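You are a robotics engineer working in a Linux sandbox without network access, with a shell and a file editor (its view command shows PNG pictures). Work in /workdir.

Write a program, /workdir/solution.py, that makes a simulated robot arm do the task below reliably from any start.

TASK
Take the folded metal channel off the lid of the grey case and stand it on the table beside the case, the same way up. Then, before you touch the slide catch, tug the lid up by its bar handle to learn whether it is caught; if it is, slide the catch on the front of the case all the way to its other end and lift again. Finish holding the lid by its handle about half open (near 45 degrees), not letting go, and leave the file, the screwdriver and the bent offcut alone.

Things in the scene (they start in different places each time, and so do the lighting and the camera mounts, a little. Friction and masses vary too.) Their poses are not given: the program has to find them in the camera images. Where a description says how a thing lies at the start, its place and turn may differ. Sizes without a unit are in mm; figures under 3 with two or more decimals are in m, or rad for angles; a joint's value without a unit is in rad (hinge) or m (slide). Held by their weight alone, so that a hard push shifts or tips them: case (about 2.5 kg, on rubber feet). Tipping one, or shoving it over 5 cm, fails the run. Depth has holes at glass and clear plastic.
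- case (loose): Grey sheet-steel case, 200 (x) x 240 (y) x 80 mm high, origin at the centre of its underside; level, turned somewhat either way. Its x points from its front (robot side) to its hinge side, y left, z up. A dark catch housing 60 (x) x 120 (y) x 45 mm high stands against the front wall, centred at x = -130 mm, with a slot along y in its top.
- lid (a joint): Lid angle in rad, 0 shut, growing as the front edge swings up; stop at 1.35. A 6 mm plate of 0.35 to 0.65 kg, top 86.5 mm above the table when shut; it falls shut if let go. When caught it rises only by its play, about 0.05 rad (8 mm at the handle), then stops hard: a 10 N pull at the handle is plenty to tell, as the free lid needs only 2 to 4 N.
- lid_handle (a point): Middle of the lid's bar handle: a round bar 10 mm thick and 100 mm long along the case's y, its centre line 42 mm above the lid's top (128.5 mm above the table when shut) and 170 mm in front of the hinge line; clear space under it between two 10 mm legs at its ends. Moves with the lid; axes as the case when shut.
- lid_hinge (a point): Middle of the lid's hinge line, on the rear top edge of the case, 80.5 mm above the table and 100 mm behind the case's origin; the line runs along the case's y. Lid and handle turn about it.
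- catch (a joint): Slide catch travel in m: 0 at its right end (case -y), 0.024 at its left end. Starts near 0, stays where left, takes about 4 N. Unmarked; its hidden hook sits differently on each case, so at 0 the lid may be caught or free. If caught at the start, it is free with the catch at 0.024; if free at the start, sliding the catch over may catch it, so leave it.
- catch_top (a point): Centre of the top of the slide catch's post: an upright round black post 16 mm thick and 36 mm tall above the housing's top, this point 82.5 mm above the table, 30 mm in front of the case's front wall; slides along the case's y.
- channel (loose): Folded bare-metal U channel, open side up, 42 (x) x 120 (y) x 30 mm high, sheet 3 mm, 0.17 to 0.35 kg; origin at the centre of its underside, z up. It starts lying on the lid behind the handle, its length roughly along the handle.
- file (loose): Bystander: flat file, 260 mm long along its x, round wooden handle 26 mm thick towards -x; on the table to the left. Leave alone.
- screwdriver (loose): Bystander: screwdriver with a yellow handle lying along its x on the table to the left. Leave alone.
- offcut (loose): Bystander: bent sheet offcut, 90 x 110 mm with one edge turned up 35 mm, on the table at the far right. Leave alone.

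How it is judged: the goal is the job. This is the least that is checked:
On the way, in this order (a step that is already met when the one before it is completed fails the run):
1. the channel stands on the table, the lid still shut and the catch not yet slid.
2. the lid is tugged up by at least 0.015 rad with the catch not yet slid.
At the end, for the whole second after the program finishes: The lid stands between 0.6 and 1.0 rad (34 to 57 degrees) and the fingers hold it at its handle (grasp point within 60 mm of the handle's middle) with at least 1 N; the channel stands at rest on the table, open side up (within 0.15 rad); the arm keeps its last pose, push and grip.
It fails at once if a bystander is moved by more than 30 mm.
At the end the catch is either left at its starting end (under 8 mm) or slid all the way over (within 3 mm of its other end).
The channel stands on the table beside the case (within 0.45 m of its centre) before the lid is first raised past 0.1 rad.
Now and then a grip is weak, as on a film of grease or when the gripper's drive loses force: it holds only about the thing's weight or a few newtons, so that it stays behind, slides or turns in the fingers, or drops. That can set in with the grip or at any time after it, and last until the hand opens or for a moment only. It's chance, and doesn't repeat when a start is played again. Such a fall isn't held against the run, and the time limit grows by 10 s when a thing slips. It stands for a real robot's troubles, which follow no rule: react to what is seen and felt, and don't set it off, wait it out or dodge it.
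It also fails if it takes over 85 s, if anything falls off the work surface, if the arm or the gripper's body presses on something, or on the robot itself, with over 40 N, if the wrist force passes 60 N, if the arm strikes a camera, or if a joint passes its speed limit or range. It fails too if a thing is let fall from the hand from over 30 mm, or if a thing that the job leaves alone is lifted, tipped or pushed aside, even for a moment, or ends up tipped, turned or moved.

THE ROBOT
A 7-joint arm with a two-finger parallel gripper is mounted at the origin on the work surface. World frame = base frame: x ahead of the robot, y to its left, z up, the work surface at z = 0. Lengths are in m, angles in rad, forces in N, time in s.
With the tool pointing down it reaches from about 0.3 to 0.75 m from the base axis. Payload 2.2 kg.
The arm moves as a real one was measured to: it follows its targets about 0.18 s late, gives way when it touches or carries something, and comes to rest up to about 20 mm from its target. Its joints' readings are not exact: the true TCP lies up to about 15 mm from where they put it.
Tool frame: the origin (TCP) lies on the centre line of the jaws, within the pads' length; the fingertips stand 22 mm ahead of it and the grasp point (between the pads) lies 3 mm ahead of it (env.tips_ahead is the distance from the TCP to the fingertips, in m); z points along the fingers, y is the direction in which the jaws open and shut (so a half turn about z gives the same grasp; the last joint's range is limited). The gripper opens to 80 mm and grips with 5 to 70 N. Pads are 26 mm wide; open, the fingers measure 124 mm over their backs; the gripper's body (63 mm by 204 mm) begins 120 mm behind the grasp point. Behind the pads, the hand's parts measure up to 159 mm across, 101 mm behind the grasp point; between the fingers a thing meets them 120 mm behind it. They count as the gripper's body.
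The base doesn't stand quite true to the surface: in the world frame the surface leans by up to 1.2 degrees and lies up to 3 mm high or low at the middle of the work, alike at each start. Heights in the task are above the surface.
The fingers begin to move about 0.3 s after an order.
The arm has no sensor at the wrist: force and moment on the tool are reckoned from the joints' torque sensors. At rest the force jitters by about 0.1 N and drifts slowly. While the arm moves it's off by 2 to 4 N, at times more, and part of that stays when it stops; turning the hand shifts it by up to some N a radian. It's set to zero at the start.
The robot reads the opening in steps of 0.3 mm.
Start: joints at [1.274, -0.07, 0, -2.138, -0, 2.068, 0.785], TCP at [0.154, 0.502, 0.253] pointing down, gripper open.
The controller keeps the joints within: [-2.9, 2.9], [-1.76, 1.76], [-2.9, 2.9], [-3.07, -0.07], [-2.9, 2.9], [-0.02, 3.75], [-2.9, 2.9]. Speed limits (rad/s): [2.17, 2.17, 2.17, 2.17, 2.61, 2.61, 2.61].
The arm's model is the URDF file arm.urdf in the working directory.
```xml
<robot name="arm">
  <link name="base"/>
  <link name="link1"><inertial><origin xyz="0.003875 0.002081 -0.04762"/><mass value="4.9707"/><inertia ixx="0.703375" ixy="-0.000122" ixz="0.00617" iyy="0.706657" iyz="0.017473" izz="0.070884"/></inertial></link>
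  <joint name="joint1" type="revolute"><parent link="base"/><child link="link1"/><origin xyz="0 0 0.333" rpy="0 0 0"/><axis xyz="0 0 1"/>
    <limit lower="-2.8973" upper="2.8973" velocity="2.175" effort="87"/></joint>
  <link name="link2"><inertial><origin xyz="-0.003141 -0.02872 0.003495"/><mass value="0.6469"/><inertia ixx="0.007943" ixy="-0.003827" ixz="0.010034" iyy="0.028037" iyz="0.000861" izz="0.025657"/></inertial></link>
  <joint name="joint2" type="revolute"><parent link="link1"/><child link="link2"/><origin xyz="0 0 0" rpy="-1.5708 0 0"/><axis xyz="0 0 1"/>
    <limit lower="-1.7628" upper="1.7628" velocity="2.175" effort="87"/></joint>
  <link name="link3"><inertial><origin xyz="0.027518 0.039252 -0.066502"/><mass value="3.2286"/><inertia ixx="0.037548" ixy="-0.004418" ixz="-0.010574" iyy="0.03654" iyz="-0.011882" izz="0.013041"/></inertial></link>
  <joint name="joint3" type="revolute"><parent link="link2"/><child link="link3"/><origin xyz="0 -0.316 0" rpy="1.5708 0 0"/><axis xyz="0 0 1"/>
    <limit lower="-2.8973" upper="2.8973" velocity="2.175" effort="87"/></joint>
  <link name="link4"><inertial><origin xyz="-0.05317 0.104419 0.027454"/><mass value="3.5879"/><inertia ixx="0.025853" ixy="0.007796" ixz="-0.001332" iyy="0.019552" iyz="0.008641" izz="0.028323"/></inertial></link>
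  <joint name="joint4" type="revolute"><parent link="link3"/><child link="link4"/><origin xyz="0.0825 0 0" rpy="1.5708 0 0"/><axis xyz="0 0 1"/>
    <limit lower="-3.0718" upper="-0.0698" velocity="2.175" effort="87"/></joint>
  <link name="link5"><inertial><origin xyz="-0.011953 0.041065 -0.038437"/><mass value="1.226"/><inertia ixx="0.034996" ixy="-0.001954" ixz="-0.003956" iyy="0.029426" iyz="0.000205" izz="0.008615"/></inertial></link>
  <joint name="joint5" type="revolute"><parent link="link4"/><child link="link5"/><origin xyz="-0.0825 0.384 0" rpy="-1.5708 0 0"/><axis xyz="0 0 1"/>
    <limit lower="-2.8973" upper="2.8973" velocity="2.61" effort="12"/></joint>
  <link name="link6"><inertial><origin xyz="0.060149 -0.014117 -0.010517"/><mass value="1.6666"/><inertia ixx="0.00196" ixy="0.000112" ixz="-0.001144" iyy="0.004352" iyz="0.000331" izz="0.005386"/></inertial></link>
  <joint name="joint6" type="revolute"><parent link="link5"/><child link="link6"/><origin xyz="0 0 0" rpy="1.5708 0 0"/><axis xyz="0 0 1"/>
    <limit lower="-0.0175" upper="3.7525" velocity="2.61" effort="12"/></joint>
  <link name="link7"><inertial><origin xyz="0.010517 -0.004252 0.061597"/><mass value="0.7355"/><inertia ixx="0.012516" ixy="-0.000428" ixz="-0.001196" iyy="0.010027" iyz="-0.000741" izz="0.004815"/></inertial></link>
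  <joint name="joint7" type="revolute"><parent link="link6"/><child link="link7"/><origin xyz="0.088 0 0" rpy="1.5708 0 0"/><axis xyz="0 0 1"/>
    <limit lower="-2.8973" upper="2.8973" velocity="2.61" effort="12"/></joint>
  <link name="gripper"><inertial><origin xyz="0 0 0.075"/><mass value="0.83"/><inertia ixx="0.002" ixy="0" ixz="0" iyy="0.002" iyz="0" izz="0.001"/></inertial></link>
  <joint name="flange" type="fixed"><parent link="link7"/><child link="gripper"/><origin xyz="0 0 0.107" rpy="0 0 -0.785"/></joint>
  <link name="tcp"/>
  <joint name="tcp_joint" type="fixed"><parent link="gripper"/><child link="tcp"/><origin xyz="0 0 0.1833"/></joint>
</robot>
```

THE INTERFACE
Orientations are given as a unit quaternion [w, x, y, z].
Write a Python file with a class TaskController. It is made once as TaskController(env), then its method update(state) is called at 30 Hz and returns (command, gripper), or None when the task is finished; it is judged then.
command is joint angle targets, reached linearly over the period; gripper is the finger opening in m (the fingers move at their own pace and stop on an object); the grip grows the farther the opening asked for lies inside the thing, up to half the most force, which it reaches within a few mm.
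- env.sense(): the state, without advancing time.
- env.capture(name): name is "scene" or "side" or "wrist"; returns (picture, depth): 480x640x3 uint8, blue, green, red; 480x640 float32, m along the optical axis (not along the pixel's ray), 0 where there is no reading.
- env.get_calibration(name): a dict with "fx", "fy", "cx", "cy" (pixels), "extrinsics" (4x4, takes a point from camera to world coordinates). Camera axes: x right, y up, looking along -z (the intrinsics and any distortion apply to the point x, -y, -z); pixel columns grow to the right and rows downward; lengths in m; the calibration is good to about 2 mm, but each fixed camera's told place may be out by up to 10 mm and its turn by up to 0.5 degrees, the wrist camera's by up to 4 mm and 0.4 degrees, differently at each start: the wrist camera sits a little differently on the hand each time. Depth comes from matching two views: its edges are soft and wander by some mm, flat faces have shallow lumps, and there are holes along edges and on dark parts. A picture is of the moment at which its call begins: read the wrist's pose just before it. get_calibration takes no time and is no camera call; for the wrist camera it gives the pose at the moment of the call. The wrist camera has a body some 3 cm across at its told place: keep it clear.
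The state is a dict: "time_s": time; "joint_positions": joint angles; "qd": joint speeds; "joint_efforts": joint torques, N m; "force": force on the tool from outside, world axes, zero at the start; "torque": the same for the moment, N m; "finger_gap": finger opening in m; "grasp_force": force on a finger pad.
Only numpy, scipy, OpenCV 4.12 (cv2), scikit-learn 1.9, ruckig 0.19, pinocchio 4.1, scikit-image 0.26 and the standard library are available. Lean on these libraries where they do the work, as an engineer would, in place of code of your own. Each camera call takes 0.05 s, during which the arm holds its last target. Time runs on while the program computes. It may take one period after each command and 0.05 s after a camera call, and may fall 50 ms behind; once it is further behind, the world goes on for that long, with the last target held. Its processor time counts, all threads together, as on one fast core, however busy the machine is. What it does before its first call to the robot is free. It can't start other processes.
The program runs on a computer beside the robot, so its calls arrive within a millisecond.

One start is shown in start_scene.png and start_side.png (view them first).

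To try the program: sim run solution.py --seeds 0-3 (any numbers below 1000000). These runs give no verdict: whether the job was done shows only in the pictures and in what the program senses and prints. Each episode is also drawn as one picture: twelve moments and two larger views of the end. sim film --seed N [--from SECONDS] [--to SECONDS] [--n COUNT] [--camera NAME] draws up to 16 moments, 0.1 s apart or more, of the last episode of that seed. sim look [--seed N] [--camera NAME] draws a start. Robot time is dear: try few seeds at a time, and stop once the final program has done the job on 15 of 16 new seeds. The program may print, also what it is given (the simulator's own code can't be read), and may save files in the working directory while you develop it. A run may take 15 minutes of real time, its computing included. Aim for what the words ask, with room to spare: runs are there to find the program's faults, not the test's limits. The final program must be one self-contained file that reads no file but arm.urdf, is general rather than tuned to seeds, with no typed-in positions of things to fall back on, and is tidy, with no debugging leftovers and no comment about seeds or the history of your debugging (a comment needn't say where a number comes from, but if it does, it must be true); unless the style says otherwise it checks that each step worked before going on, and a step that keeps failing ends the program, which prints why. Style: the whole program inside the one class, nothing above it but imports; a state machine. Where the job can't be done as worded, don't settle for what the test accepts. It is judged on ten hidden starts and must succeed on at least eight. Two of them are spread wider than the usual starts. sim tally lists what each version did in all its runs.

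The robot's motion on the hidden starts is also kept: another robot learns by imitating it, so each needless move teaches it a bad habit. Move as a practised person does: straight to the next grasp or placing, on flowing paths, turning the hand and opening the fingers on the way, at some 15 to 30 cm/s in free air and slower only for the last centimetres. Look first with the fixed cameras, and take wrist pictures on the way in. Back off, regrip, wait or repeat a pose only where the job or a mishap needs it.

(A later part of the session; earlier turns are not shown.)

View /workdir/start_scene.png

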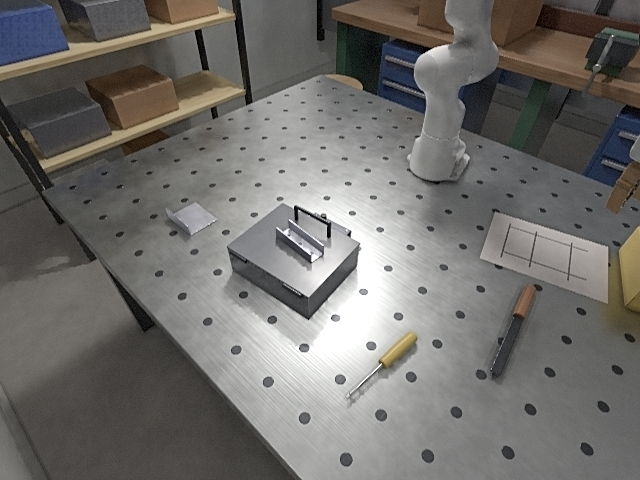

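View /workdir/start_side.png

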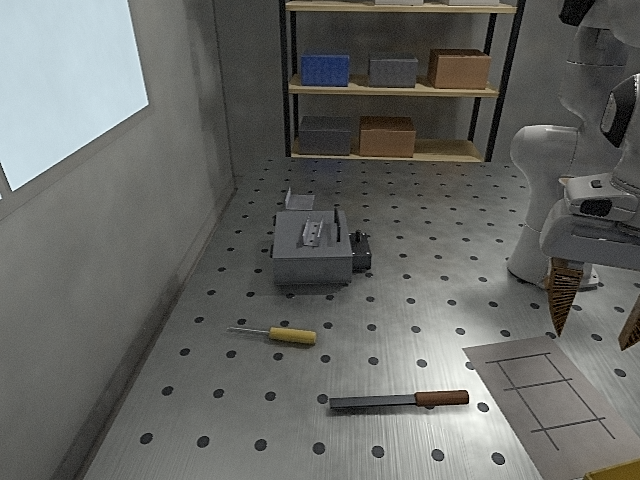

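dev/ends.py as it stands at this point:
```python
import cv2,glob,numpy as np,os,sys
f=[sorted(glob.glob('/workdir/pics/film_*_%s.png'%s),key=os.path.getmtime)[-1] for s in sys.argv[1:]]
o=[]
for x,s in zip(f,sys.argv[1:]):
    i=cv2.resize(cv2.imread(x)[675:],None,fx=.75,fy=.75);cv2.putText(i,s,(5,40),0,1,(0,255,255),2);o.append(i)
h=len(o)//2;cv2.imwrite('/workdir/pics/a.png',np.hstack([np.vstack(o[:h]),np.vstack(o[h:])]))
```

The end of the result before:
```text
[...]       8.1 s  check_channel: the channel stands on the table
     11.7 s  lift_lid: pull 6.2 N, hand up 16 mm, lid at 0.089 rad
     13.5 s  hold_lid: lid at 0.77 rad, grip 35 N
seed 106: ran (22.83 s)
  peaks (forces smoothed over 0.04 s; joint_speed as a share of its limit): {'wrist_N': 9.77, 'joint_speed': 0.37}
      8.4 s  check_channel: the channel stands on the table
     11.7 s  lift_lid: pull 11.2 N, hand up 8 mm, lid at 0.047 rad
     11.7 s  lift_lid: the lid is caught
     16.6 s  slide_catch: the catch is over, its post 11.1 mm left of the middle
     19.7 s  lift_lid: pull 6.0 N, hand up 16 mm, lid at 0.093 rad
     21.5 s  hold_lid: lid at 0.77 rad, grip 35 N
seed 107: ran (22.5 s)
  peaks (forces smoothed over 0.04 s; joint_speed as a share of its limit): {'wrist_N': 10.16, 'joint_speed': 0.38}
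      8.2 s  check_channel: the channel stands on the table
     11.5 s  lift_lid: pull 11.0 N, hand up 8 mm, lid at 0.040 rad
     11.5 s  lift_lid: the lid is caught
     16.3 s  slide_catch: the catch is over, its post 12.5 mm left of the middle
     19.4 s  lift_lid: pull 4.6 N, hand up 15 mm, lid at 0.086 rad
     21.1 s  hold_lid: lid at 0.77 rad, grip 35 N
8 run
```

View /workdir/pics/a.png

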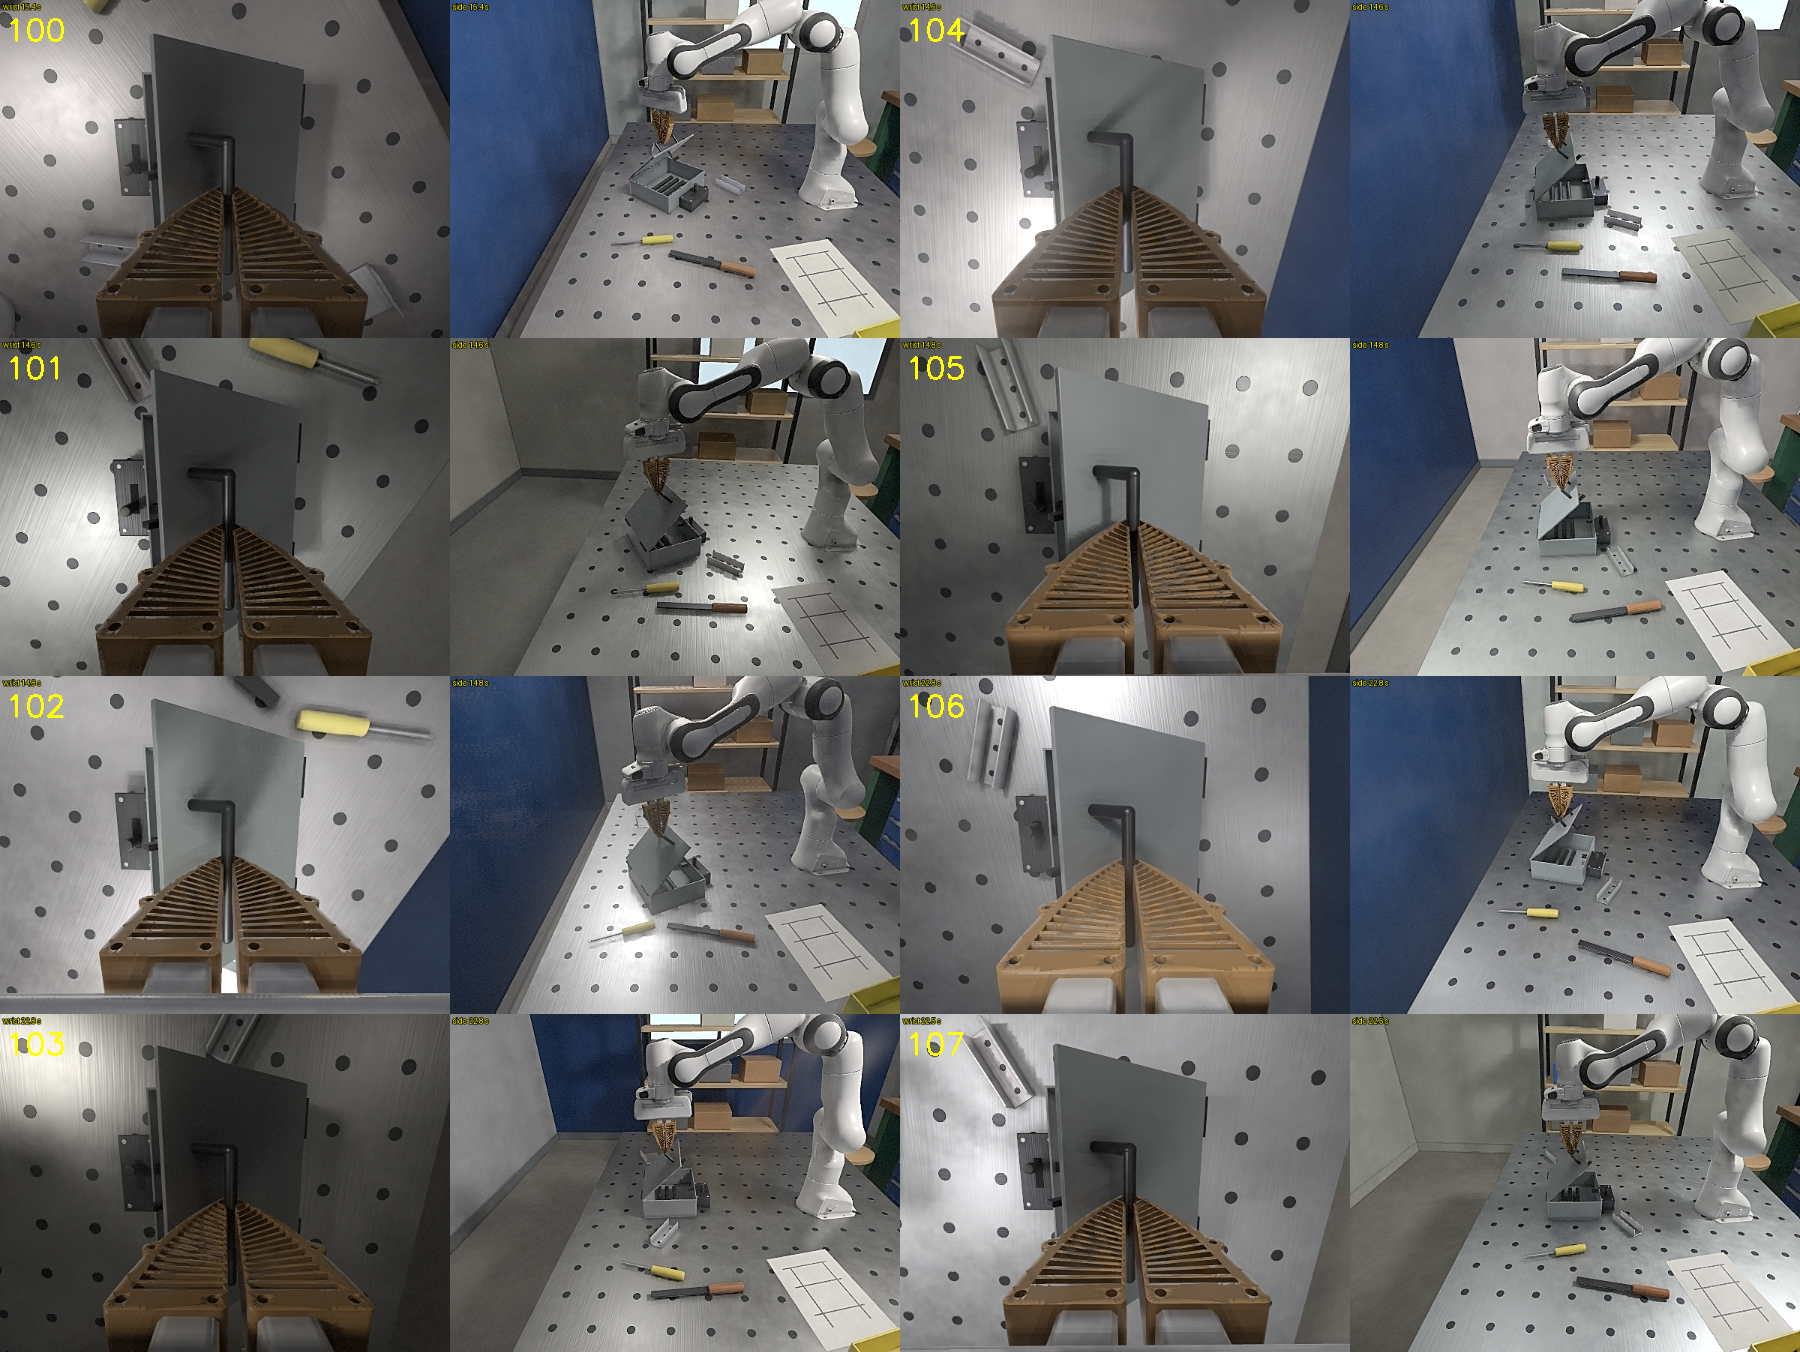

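```bash
cd /workdir; cp $(ls -t pics/film_*_102.png | head -1) pics/b.png; sim run solution.py --seeds 108-115 | grep -v "drawn\|printed"; python dev/ends.py 108 109 110 111 112 113 114 115
```

View /workdir/pics/b.png

View /workdir/pics/a.png

```text
seed 108: ran (23.13 s)
  peaks (forces smoothed over 0.04 s; joint_speed as a share of its limit): {'wrist_N': 9.3, 'joint_speed': 0.69}
      8.5 s  check_channel: the channel stands on the table
     12.0 s  lift_lid: pull 10.1 N, hand up 8 mm, lid at 0.047 rad
     12.0 s  lift_lid: the lid is caught
     17.0 s  slide_catch: the catch is over, its post 11.7 mm left of the middle
     20.0 s  lift_lid: pull 4.6 N, hand up 15 mm, lid at 0.089 rad
     21.8 s  hold_lid: lid at 0.78 rad, grip 35 N
seed 109: ran (14.87 s)
  peaks (forces smoothed over 0.04 s; joint_speed as a share of its limit): {'wrist_N': 7.32, 'joint_speed': 0.45}
      7.8 s  check_channel: the channel stands on the table
     11.7 s  lift_lid: pull 6.5 N, hand up 15 mm, lid at 0.092 rad
     13.5 s  hold_lid: lid at 0.77 rad, grip 35 N
seed 110: ran (14.9 s)
  peaks (forces smoothed over 0.04 s; joint_speed as a share of its limit): {'wrist_N': 5.4, 'joint_speed': 0.43}
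      8.1 s  check_channel: the channel stands on the table
     11.8 s  lift_lid: pull 5.8 N, hand up 15 mm, lid at 0.096 rad
     13.6 s  hold_lid: lid at 0.78 rad, grip 35 N
seed 111: ran (15.23 s)
  peaks (forces smoothed over 0.04 s; joint_speed as a share of its limit): {'wrist_N': 6.5, 'joint_speed': 0.4}
      8.2 s  check_channel: the channel stands on the table
     12.1 s  lift_lid: pull 6.3 N, hand up 15 mm, lid at 0.090 rad
     13.9 s  hold_lid: lid at 0.77 rad, grip 35 N
seed 112: ran (22.6 s)
  peaks (forces smoothed over 0.04 s; joint_speed as a share of its limit): {'wrist_N': 9.86, 'joint_speed': 0.33}
      8.1 s  check_channel: the channel stands on the table
     11.4 s  lift_lid: pull 11.7 N, hand up 8 mm, lid at 0.045 rad
     11.4 s  lift_lid: the lid is caught
     16.4 s  slide_catch: the catch is over, its post 12.1 mm left of the middle
     19.4 s  lift_lid: pull 3.2 N, hand up 15 mm, lid at 0.084 rad
     21.2 s  hold_lid: lid at 0.78 rad, grip 35 N
seed 113: ran (14.93 s)
  peaks (forces smoothed over 0.04 s; joint_speed as a share of its limit): {'wrist_N': 6.4, 'joint_speed': 0.57}
      8.1 s  check_channel: the channel stands on the table
     11.8 s  lift_lid: pull 5.4 N, hand up 15 mm, lid at 0.088 rad
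     13.6 s  hold_lid: lid at 0.78 rad, grip 35 N
seed 114: ran (14.97 s)
  peaks (forces smoothed over 0.04 s; joint_speed as a share of its limit): {'wrist_N': 5.84, 'joint_speed': 0.38}
      8.2 s  check_channel: the channel stands on the table
     11.8 s  lift_lid: pull 5.0 N, hand up 15 mm, lid at 0.095 rad
     13.6 s  hold_lid: lid at 0.78 rad, grip 35 N
seed 115: ran (22.57 s)
  peaks (forces smoothed over 0.04 s; joint_speed as a share of its limit): {'wrist_N': 11.38, 'joint_speed': 0.52}
      8.3 s  check_channel: the channel stands on the table
     11.6 s  lift_lid: pull 12.6 N, hand up 8 mm, lid at 0.049 rad
     11.6 s  lift_lid: the lid is caught
     16.3 s  slide_catch: the catch is over, its post 11.6 mm left of the middle
     19.4 s  lift_lid: pull 5.1 N, hand up 15 mm, lid at 0.091 rad
     21.2 s  hold_lid: lid at 0.76 rad, grip 35 N
8 run
```

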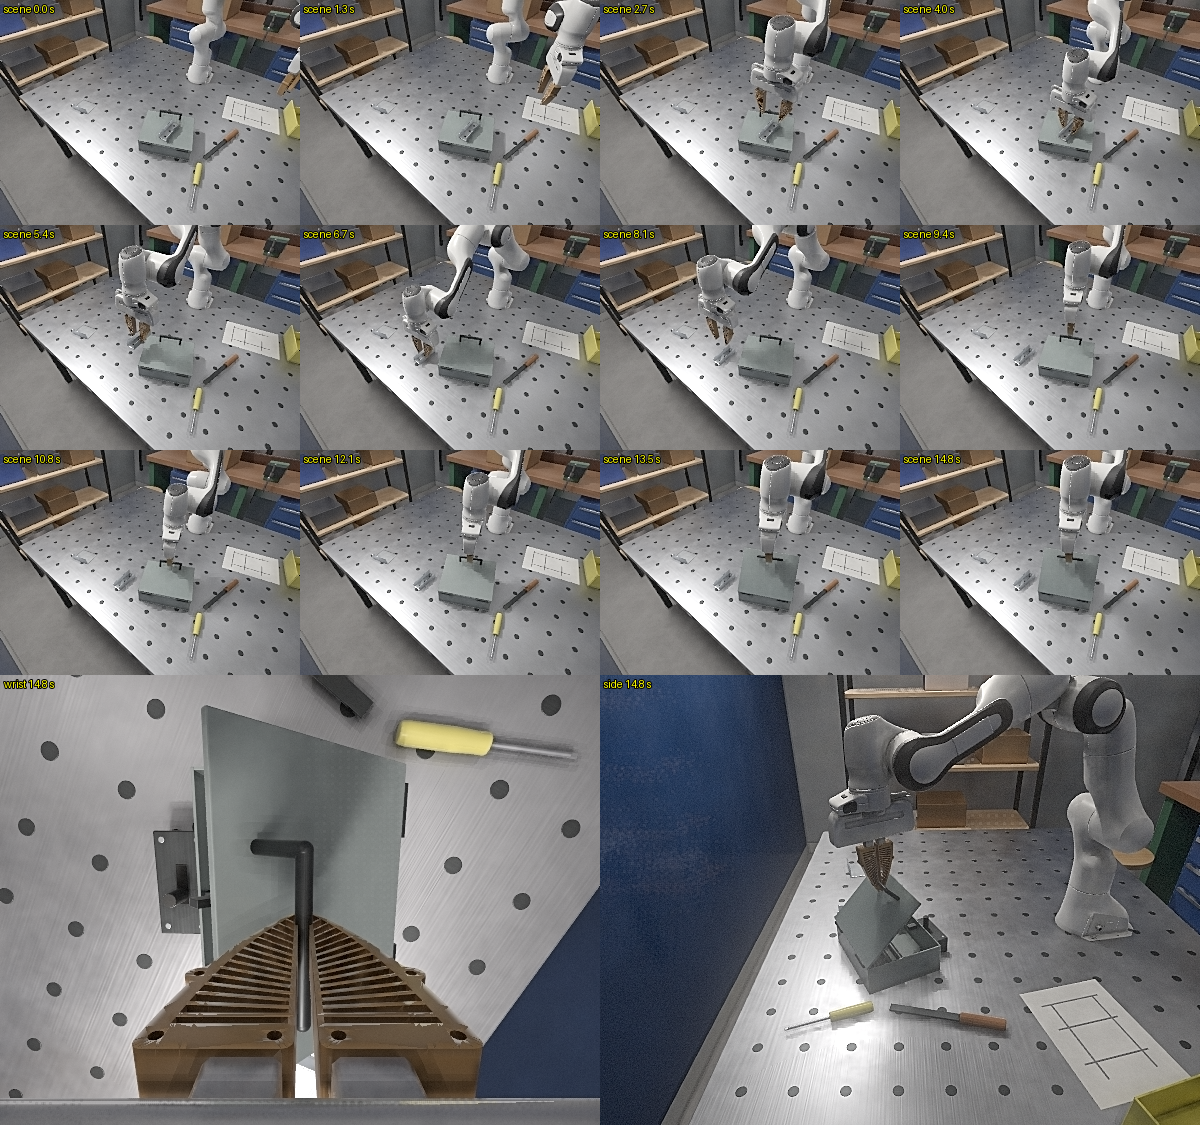

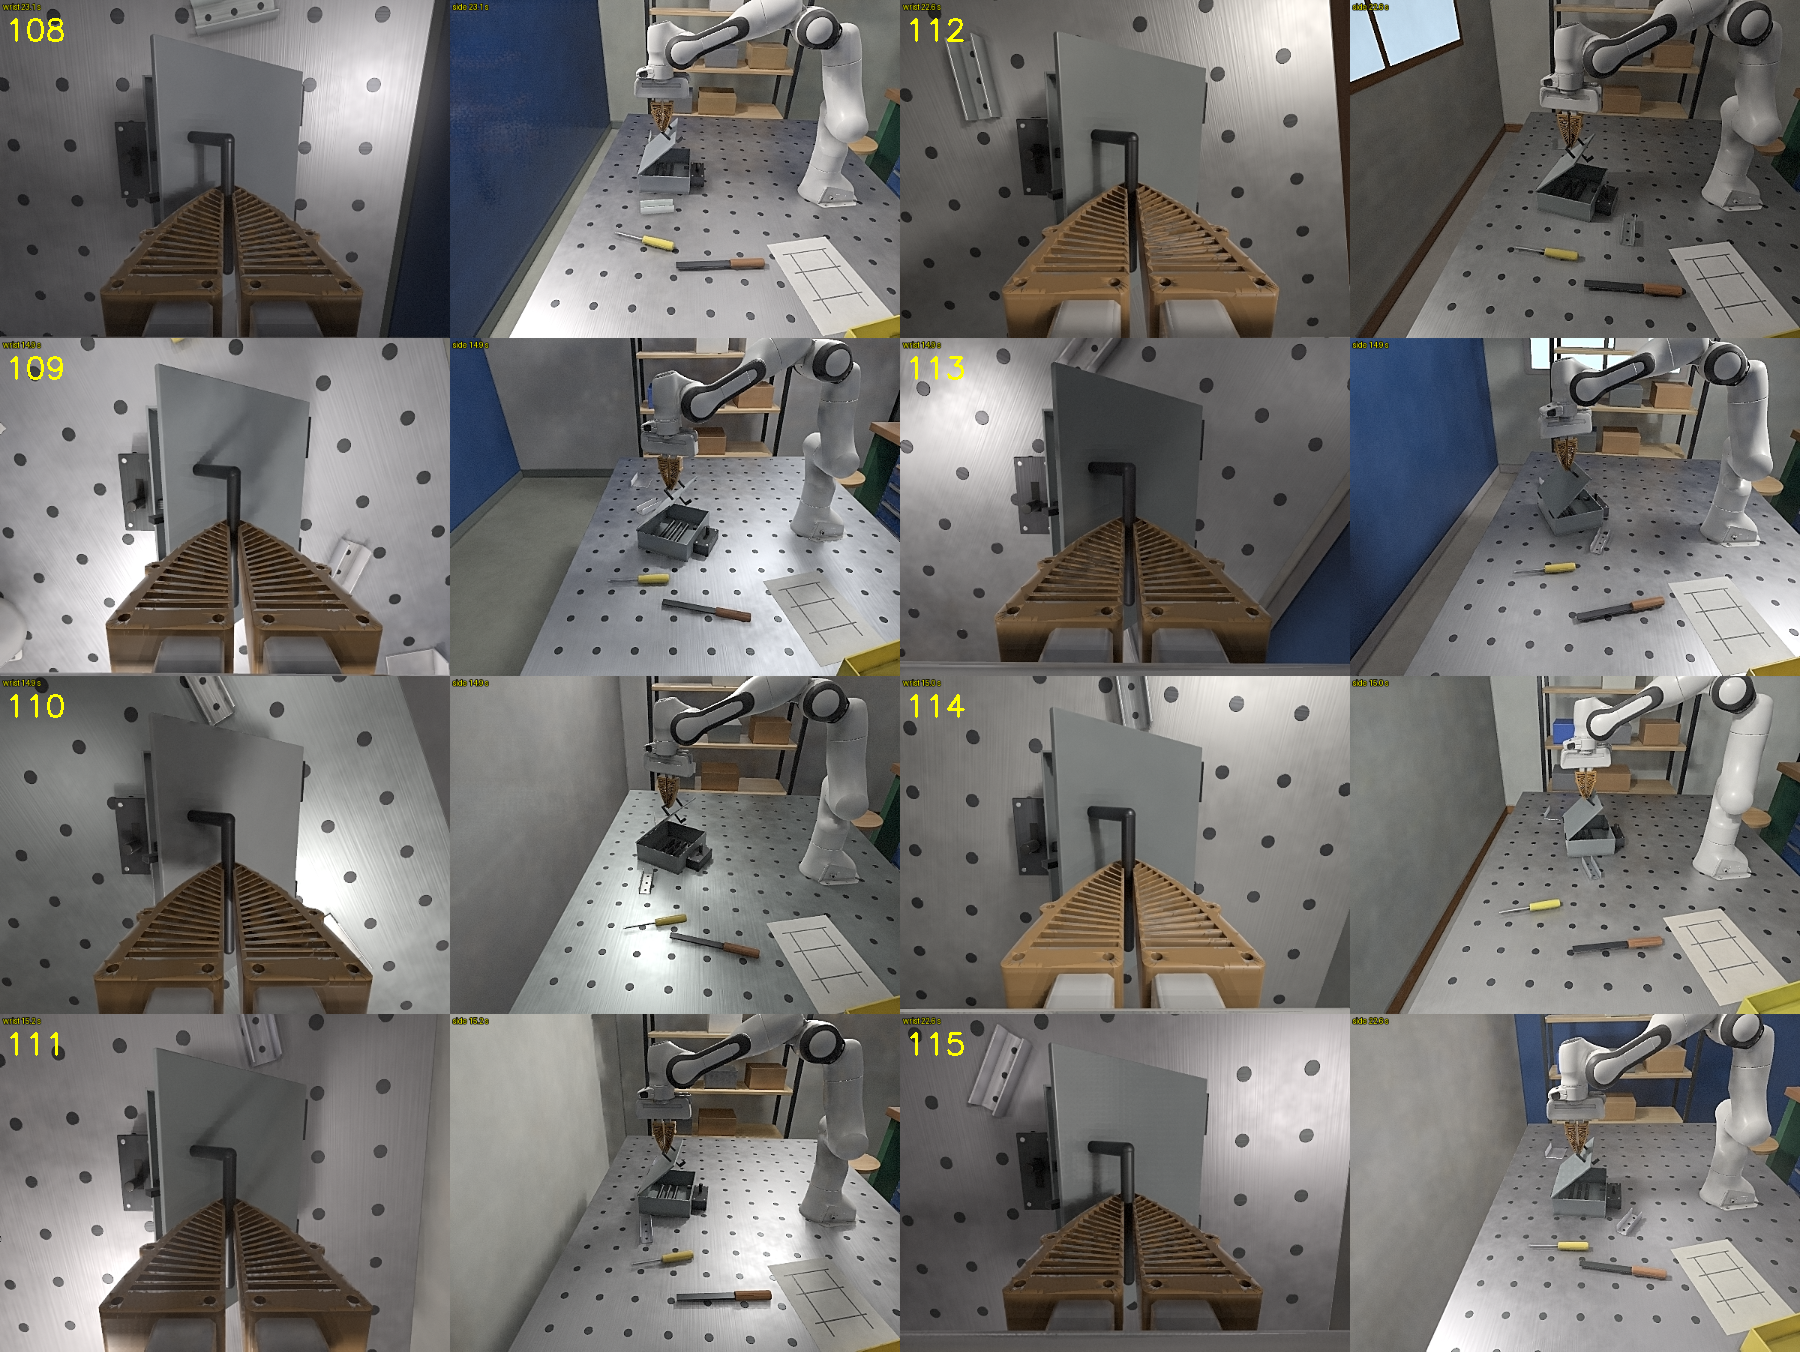

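```bash
cd /workdir; sim tally | tail -20; grep -n -i "dbg\|seed\|pickle\|open(" solution.py; sed -n '/def retake_handle/,/def tool_frame/p' solution.py | head -130
```

```text
version 1, dev/grab.py: 8 runs, on seeds 0-7; peak wrist force 0 N, highest fall 0 mm, largest shift of a thing to be left alone 0 mm
version 2, dev/ex.py: 1 runs, on seeds 1; peak wrist force 16 N, highest fall 0 mm, largest shift of a thing to be left alone 0 mm
version 3, dev/t.py: 2 runs, on seeds 1-2; peak wrist force 15 N, highest fall 0 mm, largest shift of a thing to be left alone 0 mm
version 4, dev/t.py: 2 runs, on seeds 2-3; peak wrist force 12 N, highest fall 0 mm, largest shift of a thing to be left alone 0 mm
version 5, dev/t.py: 6 runs, on seeds 3-8; peak wrist force 10 N, highest fall 0 mm, largest shift of a thing to be left alone 0 mm
version 6, dev/t.py: 4 runs, on seeds 3,7,9-10; peak wrist force 11 N, highest fall 0 mm, largest shift of a thing to be left alone 0 mm
version 7, dev/t.py: 4 runs, on seeds 4-6,8; peak wrist force 6 N, highest fall 6 mm, largest shift of a thing to be left alone 0 mm
version 8, dev/t.py: 6 runs, on seeds 2-5,7-8; peak wrist force 4 N, highest fall 60 mm, largest shift of a thing to be left alone 5 mm
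version 9, dev/t.py: 2 runs, on seeds 2,5; peak wrist force 18 N, highest fall 0 mm, largest shift of a thing to be left alone 0 mm
version 10, dev/t.py: 2 runs, on seeds 2,5; peak wrist force 10 N, highest fall 0 mm, largest shift of a thing to be left alone 0 mm
version 11, solution.py as it stands: 16 runs, on seeds 100-115; peak wrist force 11 N, highest fall 0 mm, largest shift of a thing to be left alone 0 mm
    def retake_handle(self):
        """Shut the lid and get ready for a fresh grip; returns the state that takes it."""
        if not (yield from self.shut_lid()):
            return "reach_handle"
        self.move(self.bar_pose(0.0), self.SLOW)
        yield from self.until_within(0.002)
        yield from self.until(lambda: self.now["finger_gap"] > self.BAR_GAP - 0.012, 1.0)
        return "grip_handle"

    def channel_lost(self):
        return self.now["finger_gap"] < self.CHANNEL_WIDTH - 0.016

    def bar_lost(self):
        return self.now["finger_gap"] < self.BAR_THICKNESS / 3

    # ------------------------------------------------------------------ waiting

    def until(self, condition, timeout):
        for _ in range(round(timeout / self.DT)):
            if condition():
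                return
            yield

    def until_within(self, distance, abort=lambda: False):
        """Wait until the planned path has at most this far to go."""
        while self.legs and not abort():
            if sum(leg.length - self.travelled(leg) for leg in self.legs) <= distance:
                return
            yield

    def until_above(self, distance):
        """Wait until the hand itself is about over its goal, and turned to it."""
        def above():
            left = self.goal - self.hand
            return np.linalg.norm(left[:2]) < distance and abs(left[3]) < 0.25
        yield from self.until(above, 5.0)

    def until_settled(self, abort=lambda: False):
        yield from self.until_within(0.0, abort)
        yield from self.until(abort, 0.15)

    # ------------------------------------------------------------------ motion

    def move(self, target, speed, entry_speed=0.0):
        """Add a straight leg; it blends with whatever legs are still running."""
        step = np.asarray(target) - self.goal
        length = max(np.linalg.norm(step[:3]), 0.2 * abs(step[3]))
        self.add_leg(lambda share: share * step, length, speed, entry_speed)

    def swing(self, angle, speed, entry_speed=0.0):
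        """Add a leg along the handle's arc, to this lid angle."""
        start = self.arc_angle(self.goal)
        origin = self.bar_pose(start)
        self.add_leg(lambda share: self.bar_pose(start + share * (angle - start)) - origin,
                     self.BAR_RADIUS * abs(angle - start), speed, entry_speed)

    def add_leg(self, path, length, speed, entry_speed):
        if length < 1e-5:
            return
        limits, timing = InputParameter(1), Trajectory(1)
        limits.current_position, limits.target_position = [0.0], [length]
        limits.current_velocity = [entry_speed]
        limits.max_velocity, limits.max_acceleration, limits.max_jerk = [speed], [0.8], [5.0]
        self.timer.calculate(limits, timing)
        leg = SimpleNamespace(path=path, step=path(1.0), length=length, timing=timing, clock=0.0)
        self.legs.append(leg)
        self.goal = self.goal + leg.step

    def stop(self):
        self.goal, self.legs = self.planned(), []

    @staticmethod
    def travelled(leg, ahead=0.0):
        return leg.timing.at_time(max(leg.clock + ahead, 0.0))[0][0]

    def planned(self, ahead=0.0):
        pose = self.goal.copy()
        for leg in self.legs:
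            pose += leg.path(self.travelled(leg, ahead) / leg.length) - leg.step
        return pose

    def servo(self):
        """Joint targets for this period: the plan, led by what the servo's springs must stretch."""
        sensed = self.env.sense()
        time = sensed["time_s"] + self.DT
        elapsed = min(time - self.plan_history[-1][0], 0.1) if self.plan_history else self.DT
        for leg in self.legs:
            leg.clock += elapsed if leg.clock > 0 else self.DT
        self.legs = [leg for leg in self.legs if leg.clock < leg.timing.duration]
        q = self.q_plan = self.solve_joints(self.planned(), self.q_plan)
        before, after = (self.solve_joints(self.planned(dt), q) for dt in (-self.DT, self.DT))
        speed, acceleration = (after - before) / (2 * self.DT), (after - 2 * q + before) / self.DT ** 2

        jacobian = pin.computeFrameJacobian(self.model, self.data, q, self.flange, pin.LOCAL_WORLD_ALIGNED)
        torque = ((self.JOINT_DAMPER + jacobian.T @ self.FLANGE_DAMPER @ jacobian) @ speed
                  + pin.crba(self.model, self.data, q) @ acceleration
                  + self.JOINT_FRICTION * np.tanh(speed / 0.015))
        lead = np.linalg.solve(self.JOINT_SPRING + jacobian.T @ self.FLANGE_SPRING @ jacobian, torque)

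        self.plan_history.append(np.r_[time, q])
        if not self.in_contact:
            times, *past = np.array(self.plan_history).T
            due = np.array([np.interp(sensed["time_s"] - self.DEAD_TIME, times, row) for row in past])
            self.trim = np.clip(self.trim + 2.0 * self.DT * (due - sensed["joint_positions"]), -0.06, 0.06)

        wanted = np.clip(q + lead + self.trim,
                         self.model.lowerPositionLimit + 0.05, self.model.upperPositionLimit - 0.05)
        self.command = self.command + np.clip(wanted - self.command, -self.JOINT_STEP, self.JOINT_STEP)
        return self.command

    def tool_frame(self, q):
```

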